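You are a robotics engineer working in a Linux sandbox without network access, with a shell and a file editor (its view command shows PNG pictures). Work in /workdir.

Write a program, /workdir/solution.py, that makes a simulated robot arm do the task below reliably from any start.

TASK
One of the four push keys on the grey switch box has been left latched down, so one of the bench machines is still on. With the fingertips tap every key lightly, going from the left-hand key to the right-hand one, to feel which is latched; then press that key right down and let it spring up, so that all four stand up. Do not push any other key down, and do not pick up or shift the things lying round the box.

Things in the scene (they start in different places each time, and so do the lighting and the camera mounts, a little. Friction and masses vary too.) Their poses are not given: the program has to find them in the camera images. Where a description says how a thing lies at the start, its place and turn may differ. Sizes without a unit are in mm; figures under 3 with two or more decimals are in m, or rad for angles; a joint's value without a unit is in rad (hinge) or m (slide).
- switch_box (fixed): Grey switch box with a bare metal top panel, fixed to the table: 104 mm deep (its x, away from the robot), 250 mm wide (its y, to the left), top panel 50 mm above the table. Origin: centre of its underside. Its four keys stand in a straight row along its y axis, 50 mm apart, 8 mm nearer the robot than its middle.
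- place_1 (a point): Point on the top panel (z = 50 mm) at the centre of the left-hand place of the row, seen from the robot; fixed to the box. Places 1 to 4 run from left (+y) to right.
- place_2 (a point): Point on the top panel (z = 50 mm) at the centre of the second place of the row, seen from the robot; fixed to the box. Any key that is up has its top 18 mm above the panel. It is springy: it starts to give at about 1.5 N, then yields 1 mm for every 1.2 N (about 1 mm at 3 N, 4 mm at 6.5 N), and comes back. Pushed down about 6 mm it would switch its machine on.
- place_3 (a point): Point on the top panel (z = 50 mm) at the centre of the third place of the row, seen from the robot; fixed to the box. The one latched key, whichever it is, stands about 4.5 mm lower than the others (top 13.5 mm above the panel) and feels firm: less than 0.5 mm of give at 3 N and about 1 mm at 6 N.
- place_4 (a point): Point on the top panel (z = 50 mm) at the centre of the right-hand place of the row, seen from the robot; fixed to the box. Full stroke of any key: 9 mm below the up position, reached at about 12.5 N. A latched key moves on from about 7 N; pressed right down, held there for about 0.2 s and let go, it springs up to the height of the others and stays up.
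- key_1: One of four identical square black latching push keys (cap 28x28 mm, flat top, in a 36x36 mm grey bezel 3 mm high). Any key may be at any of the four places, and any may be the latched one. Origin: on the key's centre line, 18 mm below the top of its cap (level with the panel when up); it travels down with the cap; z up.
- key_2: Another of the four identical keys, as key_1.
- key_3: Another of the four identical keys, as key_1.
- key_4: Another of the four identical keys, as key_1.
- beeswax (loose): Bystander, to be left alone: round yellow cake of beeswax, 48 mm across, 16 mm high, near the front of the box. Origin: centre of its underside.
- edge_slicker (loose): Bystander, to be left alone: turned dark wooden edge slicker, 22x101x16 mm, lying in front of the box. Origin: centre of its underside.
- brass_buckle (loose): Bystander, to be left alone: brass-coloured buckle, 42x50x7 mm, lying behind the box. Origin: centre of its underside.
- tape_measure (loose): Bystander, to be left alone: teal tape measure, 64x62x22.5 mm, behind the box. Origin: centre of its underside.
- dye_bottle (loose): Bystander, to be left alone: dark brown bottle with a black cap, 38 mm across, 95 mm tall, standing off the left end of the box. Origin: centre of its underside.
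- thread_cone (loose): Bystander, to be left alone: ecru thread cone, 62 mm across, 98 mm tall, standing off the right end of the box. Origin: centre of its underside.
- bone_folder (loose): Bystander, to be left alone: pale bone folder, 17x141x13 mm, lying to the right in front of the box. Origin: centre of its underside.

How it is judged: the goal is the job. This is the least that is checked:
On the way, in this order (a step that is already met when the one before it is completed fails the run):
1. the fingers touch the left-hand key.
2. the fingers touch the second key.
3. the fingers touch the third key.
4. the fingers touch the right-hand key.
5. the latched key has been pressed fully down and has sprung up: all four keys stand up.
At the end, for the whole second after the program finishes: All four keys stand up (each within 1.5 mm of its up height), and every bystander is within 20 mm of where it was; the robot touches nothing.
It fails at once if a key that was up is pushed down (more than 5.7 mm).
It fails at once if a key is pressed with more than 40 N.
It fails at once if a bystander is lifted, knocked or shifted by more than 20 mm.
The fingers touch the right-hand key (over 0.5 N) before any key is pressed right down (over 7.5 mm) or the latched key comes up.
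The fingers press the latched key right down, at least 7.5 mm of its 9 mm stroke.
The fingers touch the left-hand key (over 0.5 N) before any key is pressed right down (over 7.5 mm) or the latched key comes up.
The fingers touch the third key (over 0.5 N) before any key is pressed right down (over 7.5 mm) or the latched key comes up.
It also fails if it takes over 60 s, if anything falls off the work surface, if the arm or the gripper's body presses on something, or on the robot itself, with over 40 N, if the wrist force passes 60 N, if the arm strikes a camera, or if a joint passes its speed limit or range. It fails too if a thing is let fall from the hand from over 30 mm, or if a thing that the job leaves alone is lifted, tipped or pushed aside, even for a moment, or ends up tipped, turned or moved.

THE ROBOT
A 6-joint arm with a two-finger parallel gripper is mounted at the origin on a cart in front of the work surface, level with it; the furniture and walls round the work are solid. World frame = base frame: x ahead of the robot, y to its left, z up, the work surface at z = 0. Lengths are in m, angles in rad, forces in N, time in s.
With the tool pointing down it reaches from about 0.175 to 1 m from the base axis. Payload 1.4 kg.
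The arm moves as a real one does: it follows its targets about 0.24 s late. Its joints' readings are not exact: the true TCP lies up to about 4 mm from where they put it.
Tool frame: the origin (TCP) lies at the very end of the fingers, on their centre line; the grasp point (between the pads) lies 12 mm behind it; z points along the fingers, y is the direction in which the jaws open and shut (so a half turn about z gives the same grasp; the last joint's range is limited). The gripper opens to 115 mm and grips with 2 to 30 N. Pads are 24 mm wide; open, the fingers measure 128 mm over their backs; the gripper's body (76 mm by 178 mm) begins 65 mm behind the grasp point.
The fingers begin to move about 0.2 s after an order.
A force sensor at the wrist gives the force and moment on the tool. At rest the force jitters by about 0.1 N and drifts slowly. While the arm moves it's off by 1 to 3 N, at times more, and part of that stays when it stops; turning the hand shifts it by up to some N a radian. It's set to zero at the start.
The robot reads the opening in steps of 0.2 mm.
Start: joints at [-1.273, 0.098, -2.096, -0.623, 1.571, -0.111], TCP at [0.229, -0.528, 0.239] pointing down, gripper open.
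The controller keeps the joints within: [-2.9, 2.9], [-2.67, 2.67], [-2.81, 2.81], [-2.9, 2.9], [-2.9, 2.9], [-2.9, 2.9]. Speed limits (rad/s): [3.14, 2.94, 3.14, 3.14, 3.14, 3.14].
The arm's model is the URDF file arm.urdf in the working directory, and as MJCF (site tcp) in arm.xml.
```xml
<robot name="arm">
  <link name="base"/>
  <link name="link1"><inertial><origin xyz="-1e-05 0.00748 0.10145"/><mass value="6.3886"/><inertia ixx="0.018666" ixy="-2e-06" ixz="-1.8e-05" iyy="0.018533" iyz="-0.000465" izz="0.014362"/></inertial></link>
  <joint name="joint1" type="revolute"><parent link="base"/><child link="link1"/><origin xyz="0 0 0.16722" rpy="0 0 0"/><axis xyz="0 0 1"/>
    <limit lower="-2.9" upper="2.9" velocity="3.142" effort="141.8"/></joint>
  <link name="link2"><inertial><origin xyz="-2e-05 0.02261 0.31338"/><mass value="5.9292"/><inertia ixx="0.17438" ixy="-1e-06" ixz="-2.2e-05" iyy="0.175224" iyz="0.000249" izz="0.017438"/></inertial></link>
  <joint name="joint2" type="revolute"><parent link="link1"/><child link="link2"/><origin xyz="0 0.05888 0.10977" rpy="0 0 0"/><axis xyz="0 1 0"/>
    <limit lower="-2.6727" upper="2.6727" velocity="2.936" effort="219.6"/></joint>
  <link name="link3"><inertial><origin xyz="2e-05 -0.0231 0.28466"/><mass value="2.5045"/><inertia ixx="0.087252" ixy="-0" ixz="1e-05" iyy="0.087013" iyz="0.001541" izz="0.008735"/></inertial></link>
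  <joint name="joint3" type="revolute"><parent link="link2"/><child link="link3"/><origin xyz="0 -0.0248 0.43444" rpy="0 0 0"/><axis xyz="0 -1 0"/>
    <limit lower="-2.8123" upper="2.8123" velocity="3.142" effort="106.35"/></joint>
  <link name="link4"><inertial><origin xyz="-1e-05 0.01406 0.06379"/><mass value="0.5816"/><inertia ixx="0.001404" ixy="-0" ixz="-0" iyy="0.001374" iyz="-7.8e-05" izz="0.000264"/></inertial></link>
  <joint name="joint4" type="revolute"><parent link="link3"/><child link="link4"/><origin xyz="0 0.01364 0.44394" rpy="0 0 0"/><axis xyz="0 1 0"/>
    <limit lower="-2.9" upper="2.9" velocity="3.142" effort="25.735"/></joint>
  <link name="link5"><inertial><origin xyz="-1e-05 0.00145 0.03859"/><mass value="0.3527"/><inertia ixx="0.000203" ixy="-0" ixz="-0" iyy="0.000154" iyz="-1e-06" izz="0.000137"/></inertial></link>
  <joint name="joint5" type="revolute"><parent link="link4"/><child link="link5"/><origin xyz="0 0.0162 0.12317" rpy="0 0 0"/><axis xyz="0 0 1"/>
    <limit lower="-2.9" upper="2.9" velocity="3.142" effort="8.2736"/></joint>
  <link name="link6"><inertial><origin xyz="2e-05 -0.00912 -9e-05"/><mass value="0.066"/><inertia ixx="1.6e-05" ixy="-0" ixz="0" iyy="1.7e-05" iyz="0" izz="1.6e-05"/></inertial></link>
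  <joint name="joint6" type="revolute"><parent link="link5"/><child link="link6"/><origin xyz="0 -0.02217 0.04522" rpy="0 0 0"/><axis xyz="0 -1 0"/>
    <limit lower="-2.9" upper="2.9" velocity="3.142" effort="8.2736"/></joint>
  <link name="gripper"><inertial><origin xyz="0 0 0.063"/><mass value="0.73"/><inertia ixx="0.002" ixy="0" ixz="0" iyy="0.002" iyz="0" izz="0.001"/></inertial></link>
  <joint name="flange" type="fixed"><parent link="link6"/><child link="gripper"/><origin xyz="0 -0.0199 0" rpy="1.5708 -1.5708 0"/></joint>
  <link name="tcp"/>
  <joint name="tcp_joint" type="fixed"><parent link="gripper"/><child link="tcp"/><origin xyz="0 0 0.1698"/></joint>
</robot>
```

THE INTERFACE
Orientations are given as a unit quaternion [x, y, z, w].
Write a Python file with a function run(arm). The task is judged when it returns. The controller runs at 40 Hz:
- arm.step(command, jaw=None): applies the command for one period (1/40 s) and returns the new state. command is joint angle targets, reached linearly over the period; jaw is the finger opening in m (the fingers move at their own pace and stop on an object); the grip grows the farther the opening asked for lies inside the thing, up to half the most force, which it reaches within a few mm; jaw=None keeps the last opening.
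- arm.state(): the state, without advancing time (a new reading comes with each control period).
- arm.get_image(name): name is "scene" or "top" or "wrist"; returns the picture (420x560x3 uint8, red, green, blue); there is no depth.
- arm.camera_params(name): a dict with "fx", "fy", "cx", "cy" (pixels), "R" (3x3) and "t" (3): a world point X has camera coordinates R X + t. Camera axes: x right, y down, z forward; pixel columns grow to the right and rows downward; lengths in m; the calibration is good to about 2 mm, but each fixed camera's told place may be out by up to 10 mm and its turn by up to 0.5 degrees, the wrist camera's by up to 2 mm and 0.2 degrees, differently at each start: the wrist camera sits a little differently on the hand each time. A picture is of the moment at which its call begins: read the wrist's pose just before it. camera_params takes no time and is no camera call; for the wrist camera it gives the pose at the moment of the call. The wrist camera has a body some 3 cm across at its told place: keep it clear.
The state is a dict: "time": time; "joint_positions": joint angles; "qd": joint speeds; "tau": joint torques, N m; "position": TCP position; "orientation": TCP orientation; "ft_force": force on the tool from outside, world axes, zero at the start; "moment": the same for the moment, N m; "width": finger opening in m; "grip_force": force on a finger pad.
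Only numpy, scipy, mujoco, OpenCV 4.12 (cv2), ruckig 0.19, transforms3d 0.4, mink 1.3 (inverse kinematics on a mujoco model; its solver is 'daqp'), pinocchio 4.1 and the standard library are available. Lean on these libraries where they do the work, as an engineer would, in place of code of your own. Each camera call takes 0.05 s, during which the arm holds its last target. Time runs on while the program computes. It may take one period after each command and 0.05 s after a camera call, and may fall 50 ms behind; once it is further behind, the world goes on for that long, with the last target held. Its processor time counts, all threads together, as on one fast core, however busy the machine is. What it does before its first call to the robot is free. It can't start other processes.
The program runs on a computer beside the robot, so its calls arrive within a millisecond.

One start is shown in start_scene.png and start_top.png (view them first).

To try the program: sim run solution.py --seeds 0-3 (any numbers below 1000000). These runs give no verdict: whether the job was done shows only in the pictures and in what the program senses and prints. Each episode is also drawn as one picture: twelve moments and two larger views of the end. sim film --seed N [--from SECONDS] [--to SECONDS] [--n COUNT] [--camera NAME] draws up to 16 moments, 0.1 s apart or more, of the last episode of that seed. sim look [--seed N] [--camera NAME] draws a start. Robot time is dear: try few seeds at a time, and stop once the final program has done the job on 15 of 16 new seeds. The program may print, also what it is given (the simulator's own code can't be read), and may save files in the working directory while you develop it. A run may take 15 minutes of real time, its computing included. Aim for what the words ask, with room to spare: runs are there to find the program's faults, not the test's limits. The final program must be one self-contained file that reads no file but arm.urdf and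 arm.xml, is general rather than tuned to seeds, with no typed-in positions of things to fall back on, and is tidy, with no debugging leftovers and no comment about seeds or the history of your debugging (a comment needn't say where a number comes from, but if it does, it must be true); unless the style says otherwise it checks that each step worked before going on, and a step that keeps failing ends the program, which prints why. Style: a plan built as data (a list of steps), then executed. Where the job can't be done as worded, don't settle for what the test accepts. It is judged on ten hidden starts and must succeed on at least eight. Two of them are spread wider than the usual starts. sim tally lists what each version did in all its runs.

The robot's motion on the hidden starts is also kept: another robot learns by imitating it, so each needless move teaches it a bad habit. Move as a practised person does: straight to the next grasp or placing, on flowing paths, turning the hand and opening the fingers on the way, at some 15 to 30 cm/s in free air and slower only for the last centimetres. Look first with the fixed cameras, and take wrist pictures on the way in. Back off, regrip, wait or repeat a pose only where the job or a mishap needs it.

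View /workdir/start_scene.png

View /workdir/start_top.png

```bash
cd /workdir; ls -la; cat arm.xml; sim --help; sim run --help; sim look --help; sim film --help; nproc
```

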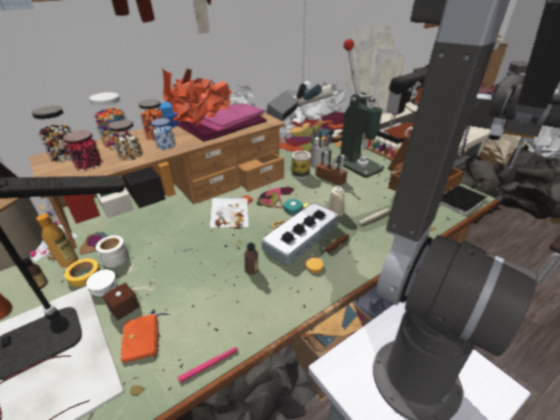

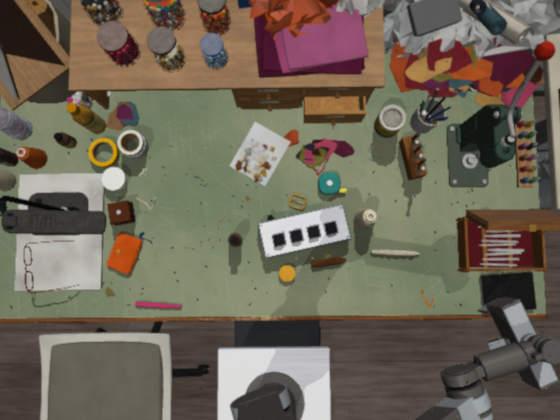

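```text
total 672
drwxr-xr-x  3 agent agent   4096 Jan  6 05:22 .
drwxr-xr-x 23 root  root    4096 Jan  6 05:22 ..
-rw-r--r--  1 agent agent   3050 Jan  1  1970 arm.urdf
-rw-r--r--  1 agent agent   2087 Jan  1  1970 arm.xml
drwxr-xr-x  2 agent agent   4096 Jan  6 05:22 pics
-rw-r--r--  1 agent agent 344423 Jan  1  1970 start_scene.png
-rw-r--r--  1 agent agent 317796 Jan  1  1970 start_top.png
<mujoco model="arm">
  <compiler angle="radian" eulerseq="XYZ"/>
  <worldbody>
    <body name="link1" pos="0 0 0.16722" euler="0 0 0">
      <joint name="joint1" axis="0 0 1" range="-2.9 2.9" armature="4.1"/>
      <inertial pos="-1e-05 0.00748 0.10145" mass="6.3886" fullinertia="0.018666 0.018533 0.014362 -2e-06 -1.8e-05 -0.000465"/>
      <body name="link2" pos="0 0.05888 0.10977" euler="0 0 0">
        <joint name="joint2" axis="0 1 0" range="-2.6727 2.6727" armature="10.9"/>
        <inertial pos="-2e-05 0.02261 0.31338" mass="5.9292" fullinertia="0.17438 0.175224 0.017438 -1e-06 -2.2e-05 0.000249"/>
        <body name="link3" pos="0 -0.0248 0.43444" euler="0 0 0">
          <joint name="joint3" axis="0 -1 0" range="-2.8123 2.8123" armature="3.72"/>
          <inertial pos="2e-05 -0.0231 0.28466" mass="2.5045" fullinertia="0.087252 0.087013 0.008735 -0 1e-05 0.001541"/>
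          <body name="link4" pos="0 0.01364 0.44394" euler="0 0 0">
            <joint name="joint4" axis="0 1 0" range="-2.9 2.9" armature="0.237"/>
            <inertial pos="-1e-05 0.01406 0.06379" mass="0.5816" fullinertia="0.001404 0.001374 0.000264 -0 -0 -7.8e-05"/>
            <body name="link5" pos="0 0.0162 0.12317" euler="0 0 0">
              <joint name="joint5" axis="0 0 1" range="-2.9 2.9" armature="0.0234"/>
              <inertial pos="-1e-05 0.00145 0.03859" mass="0.3527" fullinertia="0.000203 0.000154 0.000137 -0 -0 -1e-06"/>
              <body name="link6" pos="0 -0.02217 0.04522" euler="0 0 0">
                <joint name="joint6" axis="0 -1 0" range="-2.9 2.9" armature="0.0195"/>
                <inertial pos="2e-05 -0.00912 -9e-05" mass="0.066" fullinertia="1.6e-05 1.7e-05 1.6e-05 -0 0 0"/>
                <body name="gripper" pos="0 -0.0199 0" euler="1.5708 -1.5708 0">
                  <inertial pos="0 0 0.063" mass="0.73" diaginertia="0.002 0.002 0.001"/>
                  <site name="tcp" pos="0 0 0.1698"/>
                </body>
              </body>
            </body>
          </body>
        </body>
      </body>
    </body>
  </worldbody>
</mujoco>usage: sim [-h] {run,look,film,tally} ...

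positional arguments:
  {run,look,film,tally}

options:
  -h, --help            show this help message and exit
usage: sim run [-h] [--seeds SEEDS] [--film] program

positional arguments:
  program

options:
  -h, --help     show this help message and exit
  --seeds SEEDS
  --film
usage: sim look [-h] [--seed SEED] [--camera CAMERA]

options:
  -h, --help       show this help message and exit
  --seed SEED
  --camera CAMERA
usage: sim film [-h] [--seed SEED] [--from START] [--to STOP] [--n N]
                [--camera CAMERA]

options:
  -h, --help       show this help message and exit
  --seed SEED
  --from START
  --to STOP
  --n N
  --camera CAMERA
4
```

```bash
cd /workdir; for s in 1 2 3 4; do sim look --seed $s --camera top; done; sim look --seed 1 --camera wrist; sim look --seed 1; ls pics; sim tally
```

```text
picture: /workdir/pics/look_1.png
picture: /workdir/pics/look_2.png
picture: /workdir/pics/look_3.png
picture: /workdir/pics/look_4.png
picture: /workdir/pics/look_5.png
picture: /workdir/pics/look_6.png
look_1.png
look_2.png
look_3.png
look_4.png
look_5.png
look_6.png
no runs yet
```

```bash
cd /workdir; python3 -c "
import cv2,numpy as np
im=[cv2.imread(f'pics/look_{i}.png') for i in range(1,7)]
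print([i.shape for i in im])
cv2.imwrite('m.png',np.vstack([np.hstack(im[:3]),np.hstack(im[3:])]))"
mkdir -p dev; cat > dev/grab.py <<'E'
import pickle,time,numpy as np
def run(arm):
    d={'s':arm.state()}
    for n in ('top','scene','wrist'):
        d[n+'_p']=arm.camera_params(n); d[n]=arm.get_image(n)
    print({k:v for k,v in d.items() if k=='s' or k.endswith('_p')})
    pickle.dump(d,open(f'/workdir/dev/g_{time.time():.2f}.pkl','wb'))
E
sim run dev/grab.py --seeds 0-1; ls dev
```

View /workdir/m.png

```text
[(420, 560, 3), (420, 560, 3), (420, 560, 3), (420, 560, 3), (420, 560, 3), (420, 560, 3)]
seed 0: ran (1.45 s)
  peaks (forces smoothed over 0.04 s; joint_speed as a share of its limit): {'wrist_N': 0.02, 'joint_speed': 0.0}
  printed:
    {'s': {'time': 0.0, 'joint_positions': array([-1.27340148,  0.09858496, -2.09715175, -0.622423  ,  1.57080156,
           -0.11140323]), 'qd': array([ 6.16773761e-04, -3.00376621e-04, -9.89676705e-04, -1.39078845e-03,
           -1.23882180e-03,  4.08540443e-05]), 'tau': array([ 3.48032386e-03, -1.76447777e+01,  1.40814939e+01, -2.27780048e+00,
           -4.29989487e-03,  2.57009277e-03]), 'position': array([ 0.22833311, -0.52686987,  0.2373007 ]), 'orientation': array([ 8.35914024e-01, -5.48858962e-01, -9.67163645e-04, -8.05545955e-04]), 'ft_force': array([0., 0., 0.]), 'moment': array([-4.88220522e-05, -6.86941872e-04,  4.15538282e-04]), 'grip_force': 0.0, 'width': 0.115107}, 'top_p': {'fx': 478.61990718553307, 'fy': 478.61990718553307, 'cx': 279.05779762914796, 'cy': 214.04190206231937, 'R': array([[-1.81774506e-04, -9.99998873e-01,  1.49025765e-03],
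           [-9.94399004e-01,  2.32493552e-05, -1.05691159e-01],
           [ 1.05691006e-01, -1.50112268e-03, -9.94397887e-01]]), 't': array([-0.02347847,  0.54146977,  1.32039602])}, 'scene_p': {'fx': 339.67267516917633, 'fy': 339.67267516917633, 'cx': 272.84248177743336, 'cy': 213.60147030868436, 'R': array([[-0.60714109, -0.79425379, -0.0232511 ],
           [-0.48791927,  0.39574968, -0.77802119],
           [ 0.62714789, -0.46102398, -0.62780762]]), 't': array([0.26042251, 0.31247075, 0.68607024])}, 'wrist_p': {'fx': 375.17799283904, 'fy': 375.17799283904, 'cx': 278.7260504605954, 'cy': 212.67930689039775, 'R': array([[-9.17488324e-01, -3.97762514e-01, -3.96532278e-04],
           [-3.84430058e-01,  8.86478542e-01,  2.57622447e-01],
           [-1.02121035e-01,  2.36518026e-01, -9.66245578e-01]]), 't': array([0.00267939, 0.51994379, 0.53896628])}}
seed 1: ran (1.45 s)
  peaks (forces smoothed over 0.04 s; joint_speed as a share of its limit): {'wrist_N': 0.02, 'joint_speed': 0.0}
  printed:
    {'s': {'time': 0.0, 'joint_positions': array([-1.27339997,  0.09858634, -2.09715385, -0.6224245 ,  1.57080198,
           -0.11139924]), 'qd': array([-0.0001086 ,  0.00021096, -0.00083497, -0.00099788,  0.00077968,
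            0.00095612]), 'tau': array([ 4.88750987e-03, -1.76532870e+01,  1.40847056e+01, -2.27683680e+00,
            2.87081189e-03,  6.01731365e-03]), 'position': array([ 0.22833378, -0.5268688 ,  0.23729905]), 'orientation': array([ 8.35913342e-01, -5.48859999e-01, -9.67793573e-04, -8.06340684e-04]), 'ft_force': array([0., 0., 0.]), 'moment': array([0.00796205, 0.00530773, 0.00300019]), 'grip_force': 0.0, 'width': 0.115107}, 'top_p': {'fx': 478.61990718553307, 'fy': 478.61990718553307, 'cx': 279.05779762914796, 'cy': 214.04190206231937, 'R': array([[-0.01911195, -0.99981453,  0.00237672],
           [-0.99648699,  0.01885437, -0.0815978 ],
           [ 0.08153786, -0.00392787, -0.99666251]]), 't': array([-0.02639793,  0.5040888 ,  1.32583251])}, 'scene_p': {'fx': 339.67267516917633, 'fy': 339.67267516917633, 'cx': 272.84248177743336, 'cy': 213.60147030868436, 'R': array([[-0.56724146, -0.82352404, -0.00672967],
           [-0.5104784 ,  0.35800523, -0.78182099],
           [ 0.64625763, -0.44004592, -0.62346664]]), 't': array([0.29190761, 0.32866196, 0.67333698])}, 'wrist_p': {'fx': 375.17799283904, 'fy': 375.17799283904, 'cx': 278.7260504605954, 'cy': 212.67930689039775, 'R': array([[-9.17488324e-01, -3.97762514e-01, -3.96532278e-04],
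           [-3.84430058e-01,  8.86478542e-01,  2.57622447e-01],
           [-1.02121035e-01,  2.36518026e-01, -9.66245578e-01]]), 't': array([0.00267963, 0.51994348, 0.53896761])}}
2 run
g_1799212980.52.pkl
g_1799212981.90.pkl
grab.py
```

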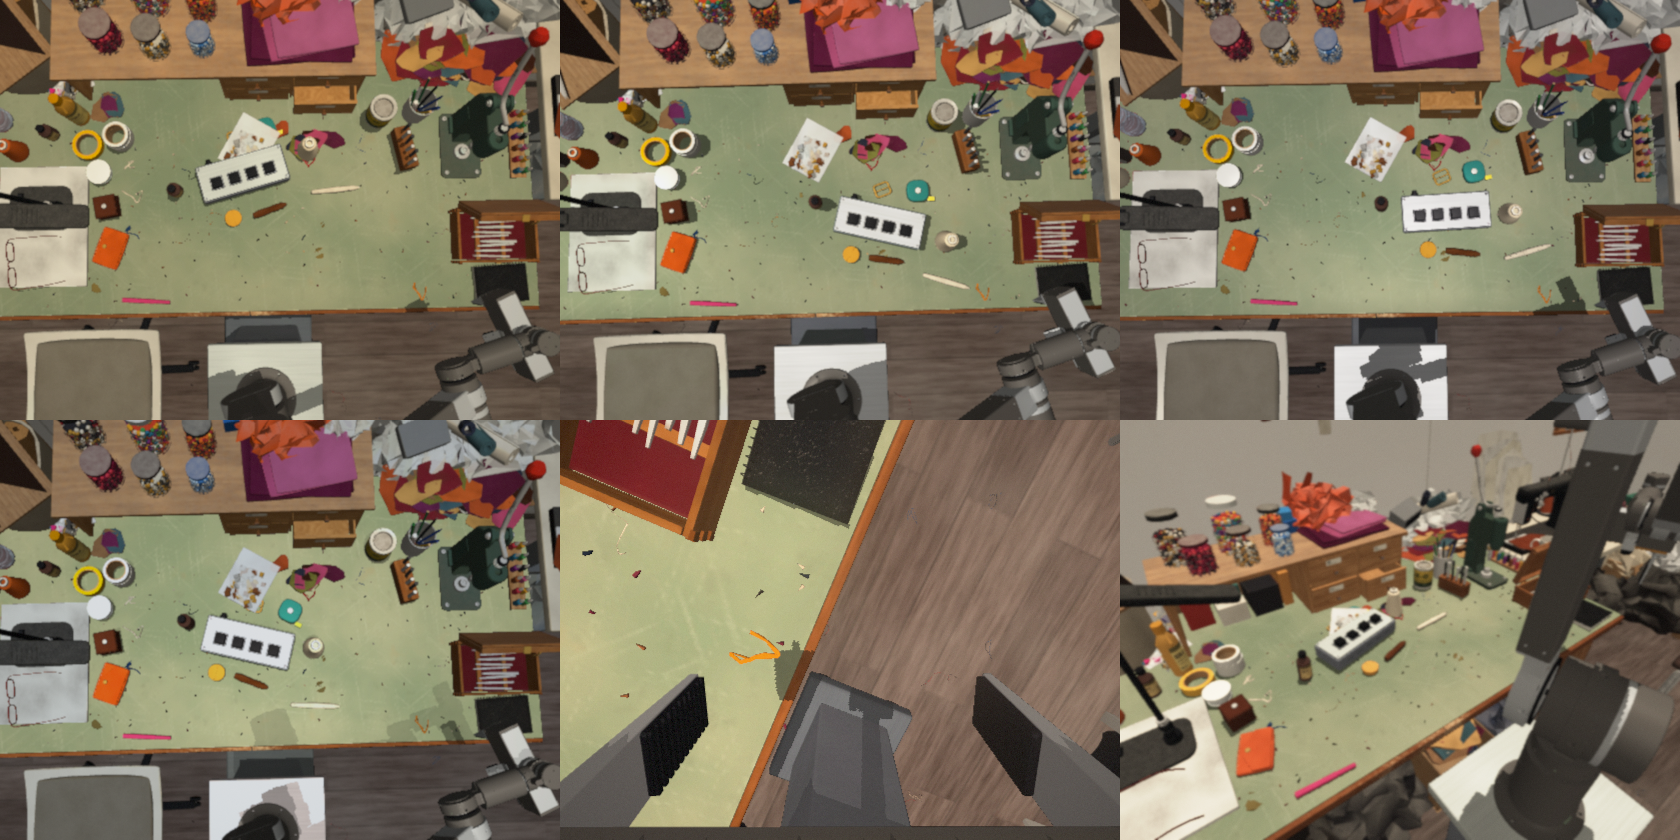

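```bash
cd /workdir; cat > dev/per.py <<'E'
import numpy as np,cv2,time,pickle,glob
PITCH=.05
def project(cam,X):
    c=np.asarray(X)@cam['R'].T+cam['t']
    return c[...,:2]/c[...,2:]*[cam['fx'],cam['fy']]+[cam['cx'],cam['cy']]
def find(img,cam):
    cell=.002; xs=np.arange(.25,.85,cell); ys=np.arange(-.45,.45,cell)
    g=np.stack(np.broadcast_arrays(xs[:,None],ys[None],.064),-1)
    uv=project(cam,g).astype(np.float32)
    plan=cv2.remap(np.log(img.max(2).astype(np.float32)+10),uv,None,cv2.INTER_LINEAR)
    dark=cv2.blur(plan,(7,7)); 
    plan2=cv2.remap(np.log(img.min(2).astype(np.float32)+10),uv,None,cv2.INTER_LINEAR)
    light=cv2.blur(plan2,(3,3))
    def sh(a,d): return cv2.warpAffine(a,np.float32([[1,0,d[1]/cell],[0,1,d[0]/cell]]),a.shape[::-1],flags=cv2.INTER_NEAREST|cv2.WARP_INVERSE_MAP,borderMode=cv2.BORDER_REPLICATE)
    res=[]
    for yaw in np.radians(np.arange(-50,51,2)):
        ex=np.array([np.cos(yaw),np.sin(yaw)]);ey=np.array([-ex[1],ex[0]])
        ring=sum(sh(light,d) for d in (.028*ex,-.028*ex,.025*ey,-.025*ey))/4
        key=ring-dark
        ks=[sh(key,k*PITCH*ey) for k in (1.5,.5,-.5,-1.5)]
        sc=(np.min(ks,0)+np.mean(ks,0))/2
        i,j=np.unravel_index(sc.argmax(),sc.shape)
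        res.append((sc[i,j],xs[i],ys[j],yaw,sc))
    b=max(res,key=lambda r:r[0])
    far=np.hypot(g[...,0]-b[1],g[...,1]-b[2])>.03
    return b[:4],max(r[4][far].max() for r in res)
if __name__=='__main__':
  for f in sorted(glob.glob('dev/g_*.pkl')):
    d=pickle.load(open(f,'rb')); t=time.process_time(); print(find(d['top'],d['top_p']),time.process_time()-t)
  for i in range(1,5): print(find(cv2.imread(f'pics/look_{i}.png')[...,::-1],d['top_p']))
  from scipy.spatial.transform import Rotation as Ro
  R=Ro.from_quat(d['s']['orientation']).as_matrix(); c=d['wrist_p']
  print(R.T@(-c['R'].T@c['t']-d['s']['position']),c['R']@R)
E
python3 dev/per.py
```

```text
((np.float32(1.457332), np.float64(0.6120000000000003), np.float64(0.06400000000000045), np.float64(0.24434609527920614)), np.float32(0.53756106)) 0.21305003
((np.float32(1.528393), np.float64(0.4780000000000002), np.float64(-0.18799999999999978), np.float64(-0.3490658503988659)), np.float32(0.5400537)) 0.20865030000000007
((np.float32(1.452567), np.float64(0.6480000000000004), np.float64(0.07800000000000046), np.float64(0.24434609527920614)), np.float32(0.549165))
((np.float32(1.4712617), np.float64(0.5060000000000002), np.float64(-0.13599999999999973), np.float64(-0.17453292519943295)), np.float32(0.70219785))
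((np.float32(1.0665963), np.float64(0.5340000000000003), np.float64(-0.15399999999999975), np.float64(0.06981317007977318)), np.float32(0.3911187))
((np.float32(1.364342), np.float64(0.5140000000000002), np.float64(0.06600000000000045), np.float64(-0.20943951023931956)), np.float32(0.5015593))
[ 0.06664898 -0.00266346 -0.14969137] [[ 2.79445144e-04  9.99999955e-01  1.10772245e-04]
 [-9.66886929e-01  2.98461498e-04 -2.55204970e-01]
 [-2.55204991e-01 -3.57884462e-05  9.66886969e-01]]
```

```bash
cd /workdir; (sed '/^if __name__/,$d' dev/per.py; cat <<'E'
import mujoco,mink
from scipy.spatial.transform import Rotation as Ro
m=mujoco.MjModel.from_xml_path('arm.xml'); cfg=mink.Configuration(m); task=mink.FrameTask('tcp','site',1.,1.)
def ik(p,yaw):
    R=Ro.from_euler('xz',[np.pi,yaw]).as_matrix()
    task.set_target(mink.SE3.from_rotation_and_translation(mink.SO3.from_matrix(R),p))
    for _ in range(3): cfg.integrate_inplace(mink.solve_ik(cfg,[task],1.,'daqp',1e-8),1.)
    return cfg.q.copy()
def run(arm):
    s=arm.state(); log=[]; pics=[]
    cam=arm.camera_params('top'); (sc,x,y,yaw),_=find(arm.get_image('top'),cam); print(sc,x,y,yaw)
    cfg.update(s['joint_positions'])
    ey=np.array([-np.sin(yaw),np.cos(yaw),0]); c=np.array([x,y,0])
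    R=Ro.from_quat(s['orientation']).as_matrix(); y0=np.arctan2(R[1,0],R[0,0])
    def go(p,w):
        q=ik(p,w); st=arm.step(q,0.0); log.append((p.copy(),q,st))
    def pic():
        st=arm.state(); cp=arm.camera_params('wrist'); pics.append((st,cp,arm.get_image('wrist')))
    p0=s['position']; p3=c+.075*ey+[0,0,.095]; p1=p0+(p3-p0)*[.4,.4,0]; p2=p3+[0,0,.13]
    N=140
    for i in range(1,N+1):
        t=i/N; u=t**3*(10-15*t+6*t*t)
        go((1-u)**3*p0+3*u*(1-u)**2*p1+3*u*u*(1-u)*p2+u**3*p3,y0+(yaw-y0)*min(1,u*1.3))
        if i in (85,95,105,120): pic()
    for i in range(30): go(p3,yaw)
    pic()
    p=p3.copy()
    for k in range(3):
        for i in range(40): p[2]-=.008/40; go(p,yaw)
        a=p.copy()
        for i in range(1,31):
            t=i/30; u=t**3*(10-15*t+6*t*t)
            p=a-ey*.05*u+[0,0,.008*u+.01*np.sin(np.pi*t)**2]; go(p,yaw)
    for i in range(30): go(p,yaw)
    pic()
    pickle.dump((log,pics,(x,y,yaw)),open(f'/workdir/dev/e1.pkl','wb'))
E
) > dev/e1.py; sim run dev/e1.py --seeds 1; python3 -c "import matplotlib; print(matplotlib.__version__)"
```

```text
seed 1: ran (11.98 s, 0.08 s of it while the program computed)
  peaks (forces smoothed over 0.04 s; joint_speed as a share of its limit): {'wrist_N': 0.78, 'joint_speed': 0.35}
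  printed:
    1.457332 0.6120000000000003 0.06400000000000045 0.24434609527920614
seed 1 drawn, picture: /workdir/pics/film_3_1.png
1 run
Traceback (most recent call last):
  File "<string>", line 1, in <module>
    import matplotlib; print(matplotlib.__version__)
    ^^^^^^^^^^^^^^^^^
ModuleNotFoundError: No module named 'matplotlib'
```

```bash
cd /workdir; python3 -c "
import pickle,numpy as np,cv2
np.set_printoptions(precision=2,suppress=True,linewidth=200)
log,pics,b=pickle.load(open('dev/e1.pkl','rb'))
im=[p[2][...,::-1] for p in pics]
cv2.imwrite('m.png',np.vstack([np.hstack(im[:3]),np.hstack(im[3:])]))
for p in pics: print(p[0]['time'],p[0]['position']*1e3)
for i,(p,q,s) in enumerate(log):
  if i%3==0: print(i,'%.3f'%s['time'],p*1e3,s['position']*1e3,s['ft_force'],'%.1f'%(s['width']*1e3))
"
```

View /workdir/m.png

View /workdir/pics/film_3_1.png

```text
2.2583 [499.79 -40.62 205.87]
2.5583 [544.9   46.7  181.75]
2.8583 [572.58  99.54 155.19]
3.2833 [590.3  130.36 119.47]
4.5833 [593.9  136.78  95.07]
10.6333 [630.1   -8.61  95.04]
0 0.158 [ 228.34 -526.87  237.3 ] [ 228.33 -526.87  237.3 ] [ 0.01  0.09 -0.03] 115.1
3 0.233 [ 228.43 -526.69  237.3 ] [ 228.33 -526.87  237.3 ] [ 0.04 -0.05 -0.  ] 115.1
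6 0.308 [ 228.84 -525.95  237.3 ] [ 228.36 -526.95  237.33] [0.06 0.22 0.08] 115.1
9 0.383 [ 229.77 -524.26  237.3 ] [ 228.31 -526.81  237.09] [-0.03  0.03 -0.09] 111.6
12 0.458 [ 231.39 -521.33  237.3 ] [ 228.4  -526.2   236.68] [-0.23  0.07 -0.02] 101.6
15 0.533 [ 233.84 -516.86  237.29] [ 229.04 -524.95  236.57] [-0.56  0.35  0.28] 90.0
18 0.608 [ 237.27 -510.64  237.28] [ 230.33 -522.78  236.72] [ 0.07  0.13 -0.3 ] 78.3
21 0.683 [ 241.79 -502.44  237.26] [ 232.34 -519.36  236.93] [-0.06  0.18 -0.5 ] 66.4
24 0.758 [ 247.48 -492.11  237.22] [ 235.17 -514.42  237.07] [-0.14  0.22 -1.  ] 54.4
27 0.833 [ 254.42 -479.51  237.15] [ 238.95 -507.73  237.13] [-0.58 -0.25  0.09] 42.5
30 0.908 [ 262.67 -464.53  237.04] [ 243.8  -499.13  237.16] [-0.26  0.55 -0.48] 30.6
33 0.983 [ 272.26 -447.11  236.86] [ 249.82 -488.47  237.18] [ 0.27 -0.52  0.05] 18.7
36 1.058 [ 283.22 -427.22  236.6 ] [ 257.11 -475.61  237.18] [-1.19 -0.74  0.56] 6.8
39 1.133 [ 295.51 -404.9   236.21] [ 265.69 -460.49  237.15] [-1.06  0.04 -0.4 ] 1.5
42 1.208 [ 309.1  -380.23  235.66] [ 275.57 -443.08  237.05] [ 0.01  0.01 -1.06] 0.5
45 1.283 [ 323.9  -353.35  234.9 ] [ 286.82 -423.35  236.89] [0.29 0.37 0.48] 0.5
48 1.358 [ 339.81 -324.47  233.89] [ 299.44 -401.35  236.66] [ 0.62 -0.12  0.68] 0.5
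51 1.433 [ 356.67 -293.86  232.56] [ 313.37 -377.15  236.3 ] [ 2.27  1.25 -1.51] 0.5
54 1.508 [ 374.3  -261.85  230.87] [ 328.42 -350.76  235.65] [-0.23  0.19  0.27] 0.5
57 1.583 [ 392.5  -228.82  228.74] [ 344.46 -322.45  234.65] [-0.43  1.38 -1.3 ] 0.5
60 1.658 [ 411.01 -195.2   226.13] [ 361.2  -292.41  233.15] [-0.71  1.91 -0.86] 0.5
63 1.733 [ 429.6  -161.46  222.98] [ 378.77 -261.32  231.49] [-0.28  0.69 -0.76] 0.5
66 1.808 [ 447.99 -128.07  219.25] [ 396.78 -229.36  229.49] [-0.55  1.55  1.17] 0.5
69 1.883 [465.92 -95.5  214.9 ] [ 415.   -196.9   227.49] [-0.48  1.36  2.16] 0.5
72 1.958 [483.15 -64.22 209.93] [ 432.73 -164.07  224.25] [ 0.27  0.72 -0.32] 0.5
75 2.033 [499.45 -34.64 204.33] [ 450.27 -131.66  220.39] [-0.06  1.25 -0.02] 0.5
78 2.108 [514.6   -7.12 198.13] [ 467.56 -100.1   216.16] [-0.43  1.11 -0.15] 0.5
81 2.183 [528.46  18.03 191.37] [484.16 -69.64 211.35] [ 1.57  1.73 -0.28] 0.5
84 2.258 [540.89  40.61 184.13] [499.79 -40.62 205.87] [ 2.11  1.8  -0.04] 0.5
87 2.383 [551.84  60.49 176.49] [522.12   1.84 195.55] [0.85 1.6  0.63] 0.5
90 2.458 [561.27  77.61 168.56] [532.17  22.08 189.61] [ 0.2   0.52 -0.13] 0.5
93 2.533 [569.22  92.04 160.47] [541.73  40.74 183.8 ] [-0.31  1.73  0.37] 0.5
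96 2.658 [575.75 103.89 152.35] [556.66  68.58 172.71] [0.8  1.15 1.28] 0.5
99 2.733 [580.97 113.37 144.36] [563.25  81.52 165.94] [0.06 0.33 0.67] 0.5
102 2.808 [585.01 120.71 136.63] [568.97  92.73 159.56] [0.02 0.5  0.96] 0.5
105 2.933 [588.04 126.21 129.32] [577.48 108.64 148.24] [-0.13  0.94  0.77] 0.5
108 3.008 [590.21 130.16 122.55] [581.11 115.65 141.46] [-0.43  0.99 -0.11] 0.5
111 3.083 [591.71 132.87 116.42] [584.22 120.94 135.44] [-0.09  0.65 -0.5 ] 0.5
114 3.158 [592.67 134.63 111.05] [587.01 125.18 129.57] [0.79 0.33 0.1 ] 0.5
117 3.233 [593.26 135.7  106.47] [589.22 128.56 123.5 ] [ 0.74  0.96 -0.63] 0.5
120 3.358 [593.59 136.29 102.73] [591.41 132.44 113.82] [-0.52  0.78 -0.22] 0.5
123 3.433 [593.75 136.59  99.81] [592.03 133.85 109.22] [0.51 0.69 0.22] 0.5
126 3.508 [593.82 136.71  97.69] [592.65 134.83 105.93] [-0.11  0.88 -0.04] 0.5
129 3.583 [593.85 136.76  96.27] [593.21 135.51 103.32] [ 0.19  0.74 -0.48] 0.5
132 3.658 [593.85 136.77  95.45] [593.54 135.97 100.98] [ 0.15  0.66 -0.39] 0.5
135 3.733 [593.86 136.77  95.09] [593.67 136.25  98.96] [ 0.35  0.9  -0.31] 0.5
138 3.808 [593.86 136.77  95.  ] [593.71 136.43  97.44] [ 0.14  0.89 -0.28] 0.5
141 3.883 [593.86 136.77  95.  ] [593.75 136.55  96.47] [ 0.17  0.77 -0.11] 0.5
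144 3.958 [593.86 136.77  95.  ] [593.8  136.62  95.93] [ 0.07  0.85 -0.08] 0.5
147 4.033 [593.86 136.77  95.  ] [593.88 136.69  95.68] [0.07 0.8  0.03] 0.5
150 4.108 [593.86 136.77  95.  ] [593.95 136.73  95.56] [ 0.32  0.92 -0.01] 0.5
153 4.183 [593.86 136.77  95.  ] [593.96 136.75  95.44] [0.16 0.79 0.04] 0.5
156 4.258 [593.86 136.77  95.  ] [593.95 136.77  95.33] [ 0.17  0.68 -0.02] 0.5
159 4.333 [593.86 136.77  95.  ] [593.93 136.77  95.23] [0.1  0.85 0.04] 0.5
162 4.408 [593.86 136.77  95.  ] [593.92 136.77  95.16] [-0.01  0.83  0.11] 0.5
165 4.483 [593.86 136.77  95.  ] [593.91 136.78  95.11] [ 0.03  0.8  -0.03] 0.5
168 4.558 [593.86 136.77  95.  ] [593.9  136.78  95.08] [ 0.05  0.84 -0.1 ] 0.5
171 4.683 [593.86 136.77  94.6 ] [593.9  136.78  95.05] [ 0.03  0.88 -0.1 ] 0.5
174 4.758 [593.86 136.77  94.  ] [593.92 136.78  95.02] [ 0.12  0.72 -0.04] 0.5
177 4.833 [593.86 136.77  93.4 ] [593.96 136.79  94.84] [0.03 0.82 0.13] 0.5
180 4.908 [593.86 136.77  92.8 ] [593.99 136.79  94.48] [0.01 0.69 0.07] 0.5
183 4.983 [593.86 136.77  92.2 ] [594.02 136.8   93.97] [-0.1   0.32  0.27] 0.5
186 5.058 [593.86 136.77  91.6 ] [594.05 136.8   93.43] [-0.02  0.72  0.22] 0.5
189 5.133 [593.86 136.77  91.  ] [594.09 136.8   92.87] [0.37 0.81 0.31] 0.5
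192 5.208 [593.86 136.77  90.4 ] [594.15 136.81  92.33] [0.32 0.83 0.29] 0.5
195 5.283 [593.86 136.77  89.8 ] [594.21 136.82  91.8 ] [0.1  0.82 0.08] 0.5
198 5.358 [593.86 136.77  89.2 ] [594.26 136.83  91.26] [0.22 0.67 0.29] 0.5
201 5.433 [593.86 136.77  88.6 ] [594.19 136.82  90.63] [0.24 0.6  0.14] 0.5
204 5.508 [593.86 136.77  88.  ] [594.06 136.8   89.94] [0.16 0.64 0.29] 0.5
207 5.583 [593.86 136.77  87.4 ] [593.96 136.79  89.27] [0.21 0.74 0.2 ] 0.5
210 5.658 [593.86 136.76  87.11] [593.92 136.78  88.64] [0.01 0.69 0.17] 0.5
213 5.733 [594.09 135.84  88.81] [593.88 136.78  88.05] [-0.02  0.86  0.21] 0.5
216 5.808 [594.9  132.56  92.17] [593.79 136.77  87.76] [-0.05  0.51  0.14] 0.5
219 5.883 [596.39 126.59  96.18] [593.76 136.41  87.92] [ 0.01  0.96 -0.03] 0.5
222 5.958 [598.41 118.51  99.58] [593.71 134.27  89.06] [-0.42  0.98 -0.58] 0.5
225 6.033 [600.66 109.49 101.39] [594.51 130.03  91.85] [0.08 0.45 0.47] 0.5
228 6.108 [602.79 100.95 101.25] [596.47 123.94  95.54] [-0.09  1.69 -0.13] 0.5
231 6.183 [604.48  94.17  99.55] [599.05 116.6   98.77] [0.21 0.93 0.37] 0.5
234 6.258 [605.52  89.98  97.22] [601.44 108.9  100.32] [0.33 1.2  0.82] 0.5
237 6.333 [605.92  88.39  95.41] [603.23 101.88 100.43] [-0.02  0.52 -0.28] 0.5
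240 6.408 [605.95  88.26  94.8 ] [604.17  96.41  99.16] [0.32 0.92 0.56] 0.5
243 6.483 [605.95  88.26  94.2 ] [604.78  92.84  97.36] [ 0.49  0.32 -0.42] 0.5
246 6.558 [605.95  88.26  93.6 ] [605.03  90.83  95.72] [0.36 0.99 0.02] 0.5
249 6.633 [605.95  88.26  93.  ] [605.24  89.8   94.66] [0.46 0.66 0.08] 0.5
252 6.708 [605.95  88.26  92.4 ] [605.48  89.28  94.05] [-0.1   0.49  0.47] 0.5
255 6.783 [605.95  88.26  91.8 ] [605.69  89.    93.59] [0.06 0.82 0.08] 0.5
258 6.858 [605.95  88.26  91.2 ] [605.82  88.81  93.1 ] [0.31 1.14 0.08] 0.5
261 6.933 [605.95  88.26  90.6 ] [605.92  88.67  92.54] [0.12 0.92 0.06] 0.5
264 7.008 [605.95  88.26  90.  ] [605.99  88.56  91.95] [0.35 0.7  0.17] 0.5
267 7.083 [605.95  88.26  89.4 ] [606.05  88.47  91.35] [0.33 0.63 0.27] 0.5
270 7.158 [605.95  88.26  88.8 ] [606.12  88.4   90.77] [0.08 0.89 0.  ] 0.5
273 7.233 [605.95  88.26  88.2 ] [606.18  88.35  90.19] [ 0.22  0.44 -0.04] 0.5
276 7.308 [605.95  88.26  87.6 ] [606.23  88.32  89.62] [-0.01  0.53  0.28] 0.5
279 7.383 [605.95  88.26  87.  ] [606.29  88.3   89.05] [-0.02  0.46  0.29] 0.5
282 7.458 [606.06  87.84  88.02] [606.33  88.29  88.49] [0.07 0.54 0.37] 0.5
285 7.533 [606.65  85.45  90.92] [606.28  88.21  88.04] [-0.09  0.68 -0.05] 0.5
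288 7.608 [607.92  80.35  94.85] [606.3   87.67  88.04] [-0.06  0.91 -0.17] 0.5
291 7.683 [609.79  72.86  98.58] [605.99  85.94  88.55] [0.23 0.32 0.04] 0.5
294 7.758 [612.  64. 101.] [606.24  82.45  90.66] [0.16 0.19 0.76] 0.5
297 7.833 [614.21  55.14 101.51] [607.96  77.11  94.3 ] [-0.71  1.5   0.63] 0.5
300 7.908 [616.08  47.65 100.24] [610.53  70.24  97.95] [-0.23  0.62  0.65] 0.5
303 7.983 [617.35  42.55  97.99] [613.01  62.65 100.13] [0.04 0.73 1.06] 0.5
306 8.058 [617.94  40.16  95.89] [614.98  55.39 100.78] [-0.43  1.71  0.27] 0.5
309 8.133 [618.05  39.74  95.  ] [616.22  49.42  99.93] [0.62 0.67 0.25] 0.5
312 8.208 [618.05  39.74  94.4 ] [616.69  45.29  97.9 ] [ 0.2   1.08 -0.53] 0.5
315 8.283 [618.05  39.74  93.8 ] [616.98  42.86  96.06] [-0.29  0.69  0.25] 0.5
318 8.358 [618.05  39.74  93.2 ] [617.18  41.58  94.81] [ 0.02  0.4  -0.05] 0.5
321 8.433 [618.05  39.74  92.6 ] [617.45  40.94  94.15] [ 0.16  0.82 -0.04] 0.5
324 8.508 [618.05  39.74  92.  ] [617.71  40.59  93.73] [0.14 0.65 0.15] 0.5
327 8.583 [618.05  39.74  91.4 ] [617.88  40.37  93.28] [0.06 0.85 0.04] 0.5
330 8.658 [618.05  39.74  90.8 ] [617.97  40.21  92.73] [-0.14  0.77  0.04] 0.5
333 8.733 [618.05  39.74  90.2 ] [618.03  40.08  92.13] [ 0.23  0.66 -0.01] 0.5
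336 8.808 [618.05  39.74  89.6 ] [618.09  39.98  91.52] [0.22 0.8  0.17] 0.5
339 8.883 [618.05  39.74  89.  ] [618.14  39.9   90.92] [-0.04  0.61  0.24] 0.5
342 8.958 [618.05  39.74  88.4 ] [618.19  39.84  90.33] [-0.13  0.79  0.07] 0.5
345 9.033 [618.05  39.74  87.8 ] [618.24  39.8   89.76] [ 0.18  0.54 -0.06] 0.5
348 9.108 [618.05  39.74  87.2 ] [618.3   39.77  89.2 ] [0.14 0.41 0.11] 0.5
351 9.183 [618.08  39.61  87.45] [618.35  39.75  88.63] [0.31 0.57 0.28] 0.5
354 9.258 [618.48  38.02  89.78] [618.34  39.72  88.11] [0.23 0.78 0.26] 0.5
357 9.333 [619.52  33.83  93.5 ] [618.35  39.41  88.02] [0.22 0.9  0.35] 0.5
360 9.408 [621.21  27.05  97.44] [618.01  38.21  88.12] [-0.01  1.23 -0.47] 0.5
363 9.483 [623.34  18.51 100.39] [618.01  35.41  89.66] [ 0.03  1.13 -0.58] 0.5
366 9.558 [625.59   9.49 101.56] [619.56  30.65  93.15] [0.39 1.51 0.19] 0.5
369 9.633 [627.61   1.41 100.82] [622.01  24.15  97.04] [-0.41  0.66  0.23] 0.5
372 9.708 [629.1   -4.56  98.78] [624.5   16.64  99.74] [0.41 1.06 0.83] 0.5
375 9.783 [629.91  -7.84  96.5 ] [626.59   9.13 100.93] [0.15 0.05 0.98] 0.5
378 9.858 [630.14  -8.76  95.11] [628.17   2.64 100.61] [0.54 0.22 0.37] 0.5
381 9.933 [630.14  -8.77  95.  ] [628.8   -2.09  98.67] [ 0.44  0.54 -0.12] 0.5
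384 10.008 [630.14  -8.77  95.  ] [628.89  -4.98  96.47] [ 0.35  0.61 -0.05] 0.5
387 10.083 [630.14  -8.77  95.  ] [629.06  -6.56  95.2 ] [0.72 0.57 0.07] 0.5
390 10.158 [630.14  -8.77  95.  ] [629.34  -7.37  94.83] [0.28 0.53 0.31] 0.5
393 10.233 [630.14  -8.77  95.  ] [629.68  -7.81  94.98] [0.42 0.57 0.3 ] 0.5
396 10.308 [630.14  -8.77  95.  ] [629.95  -8.07  95.18] [0.53 0.59 0.03] 0.5
399 10.383 [630.14  -8.77  95.  ] [630.08  -8.26  95.28] [0.42 0.62 0.13] 0.5
402 10.458 [630.14  -8.77  95.  ] [630.12  -8.4   95.25] [0.35 0.74 0.19] 0.5
405 10.533 [630.14  -8.77  95.  ] [630.11  -8.5   95.14] [0.44 0.71 0.02] 0.5
408 10.608 [630.14  -8.77  95.  ] [630.1   -8.59  95.05] [0.47 0.81 0.03] 0.5
```

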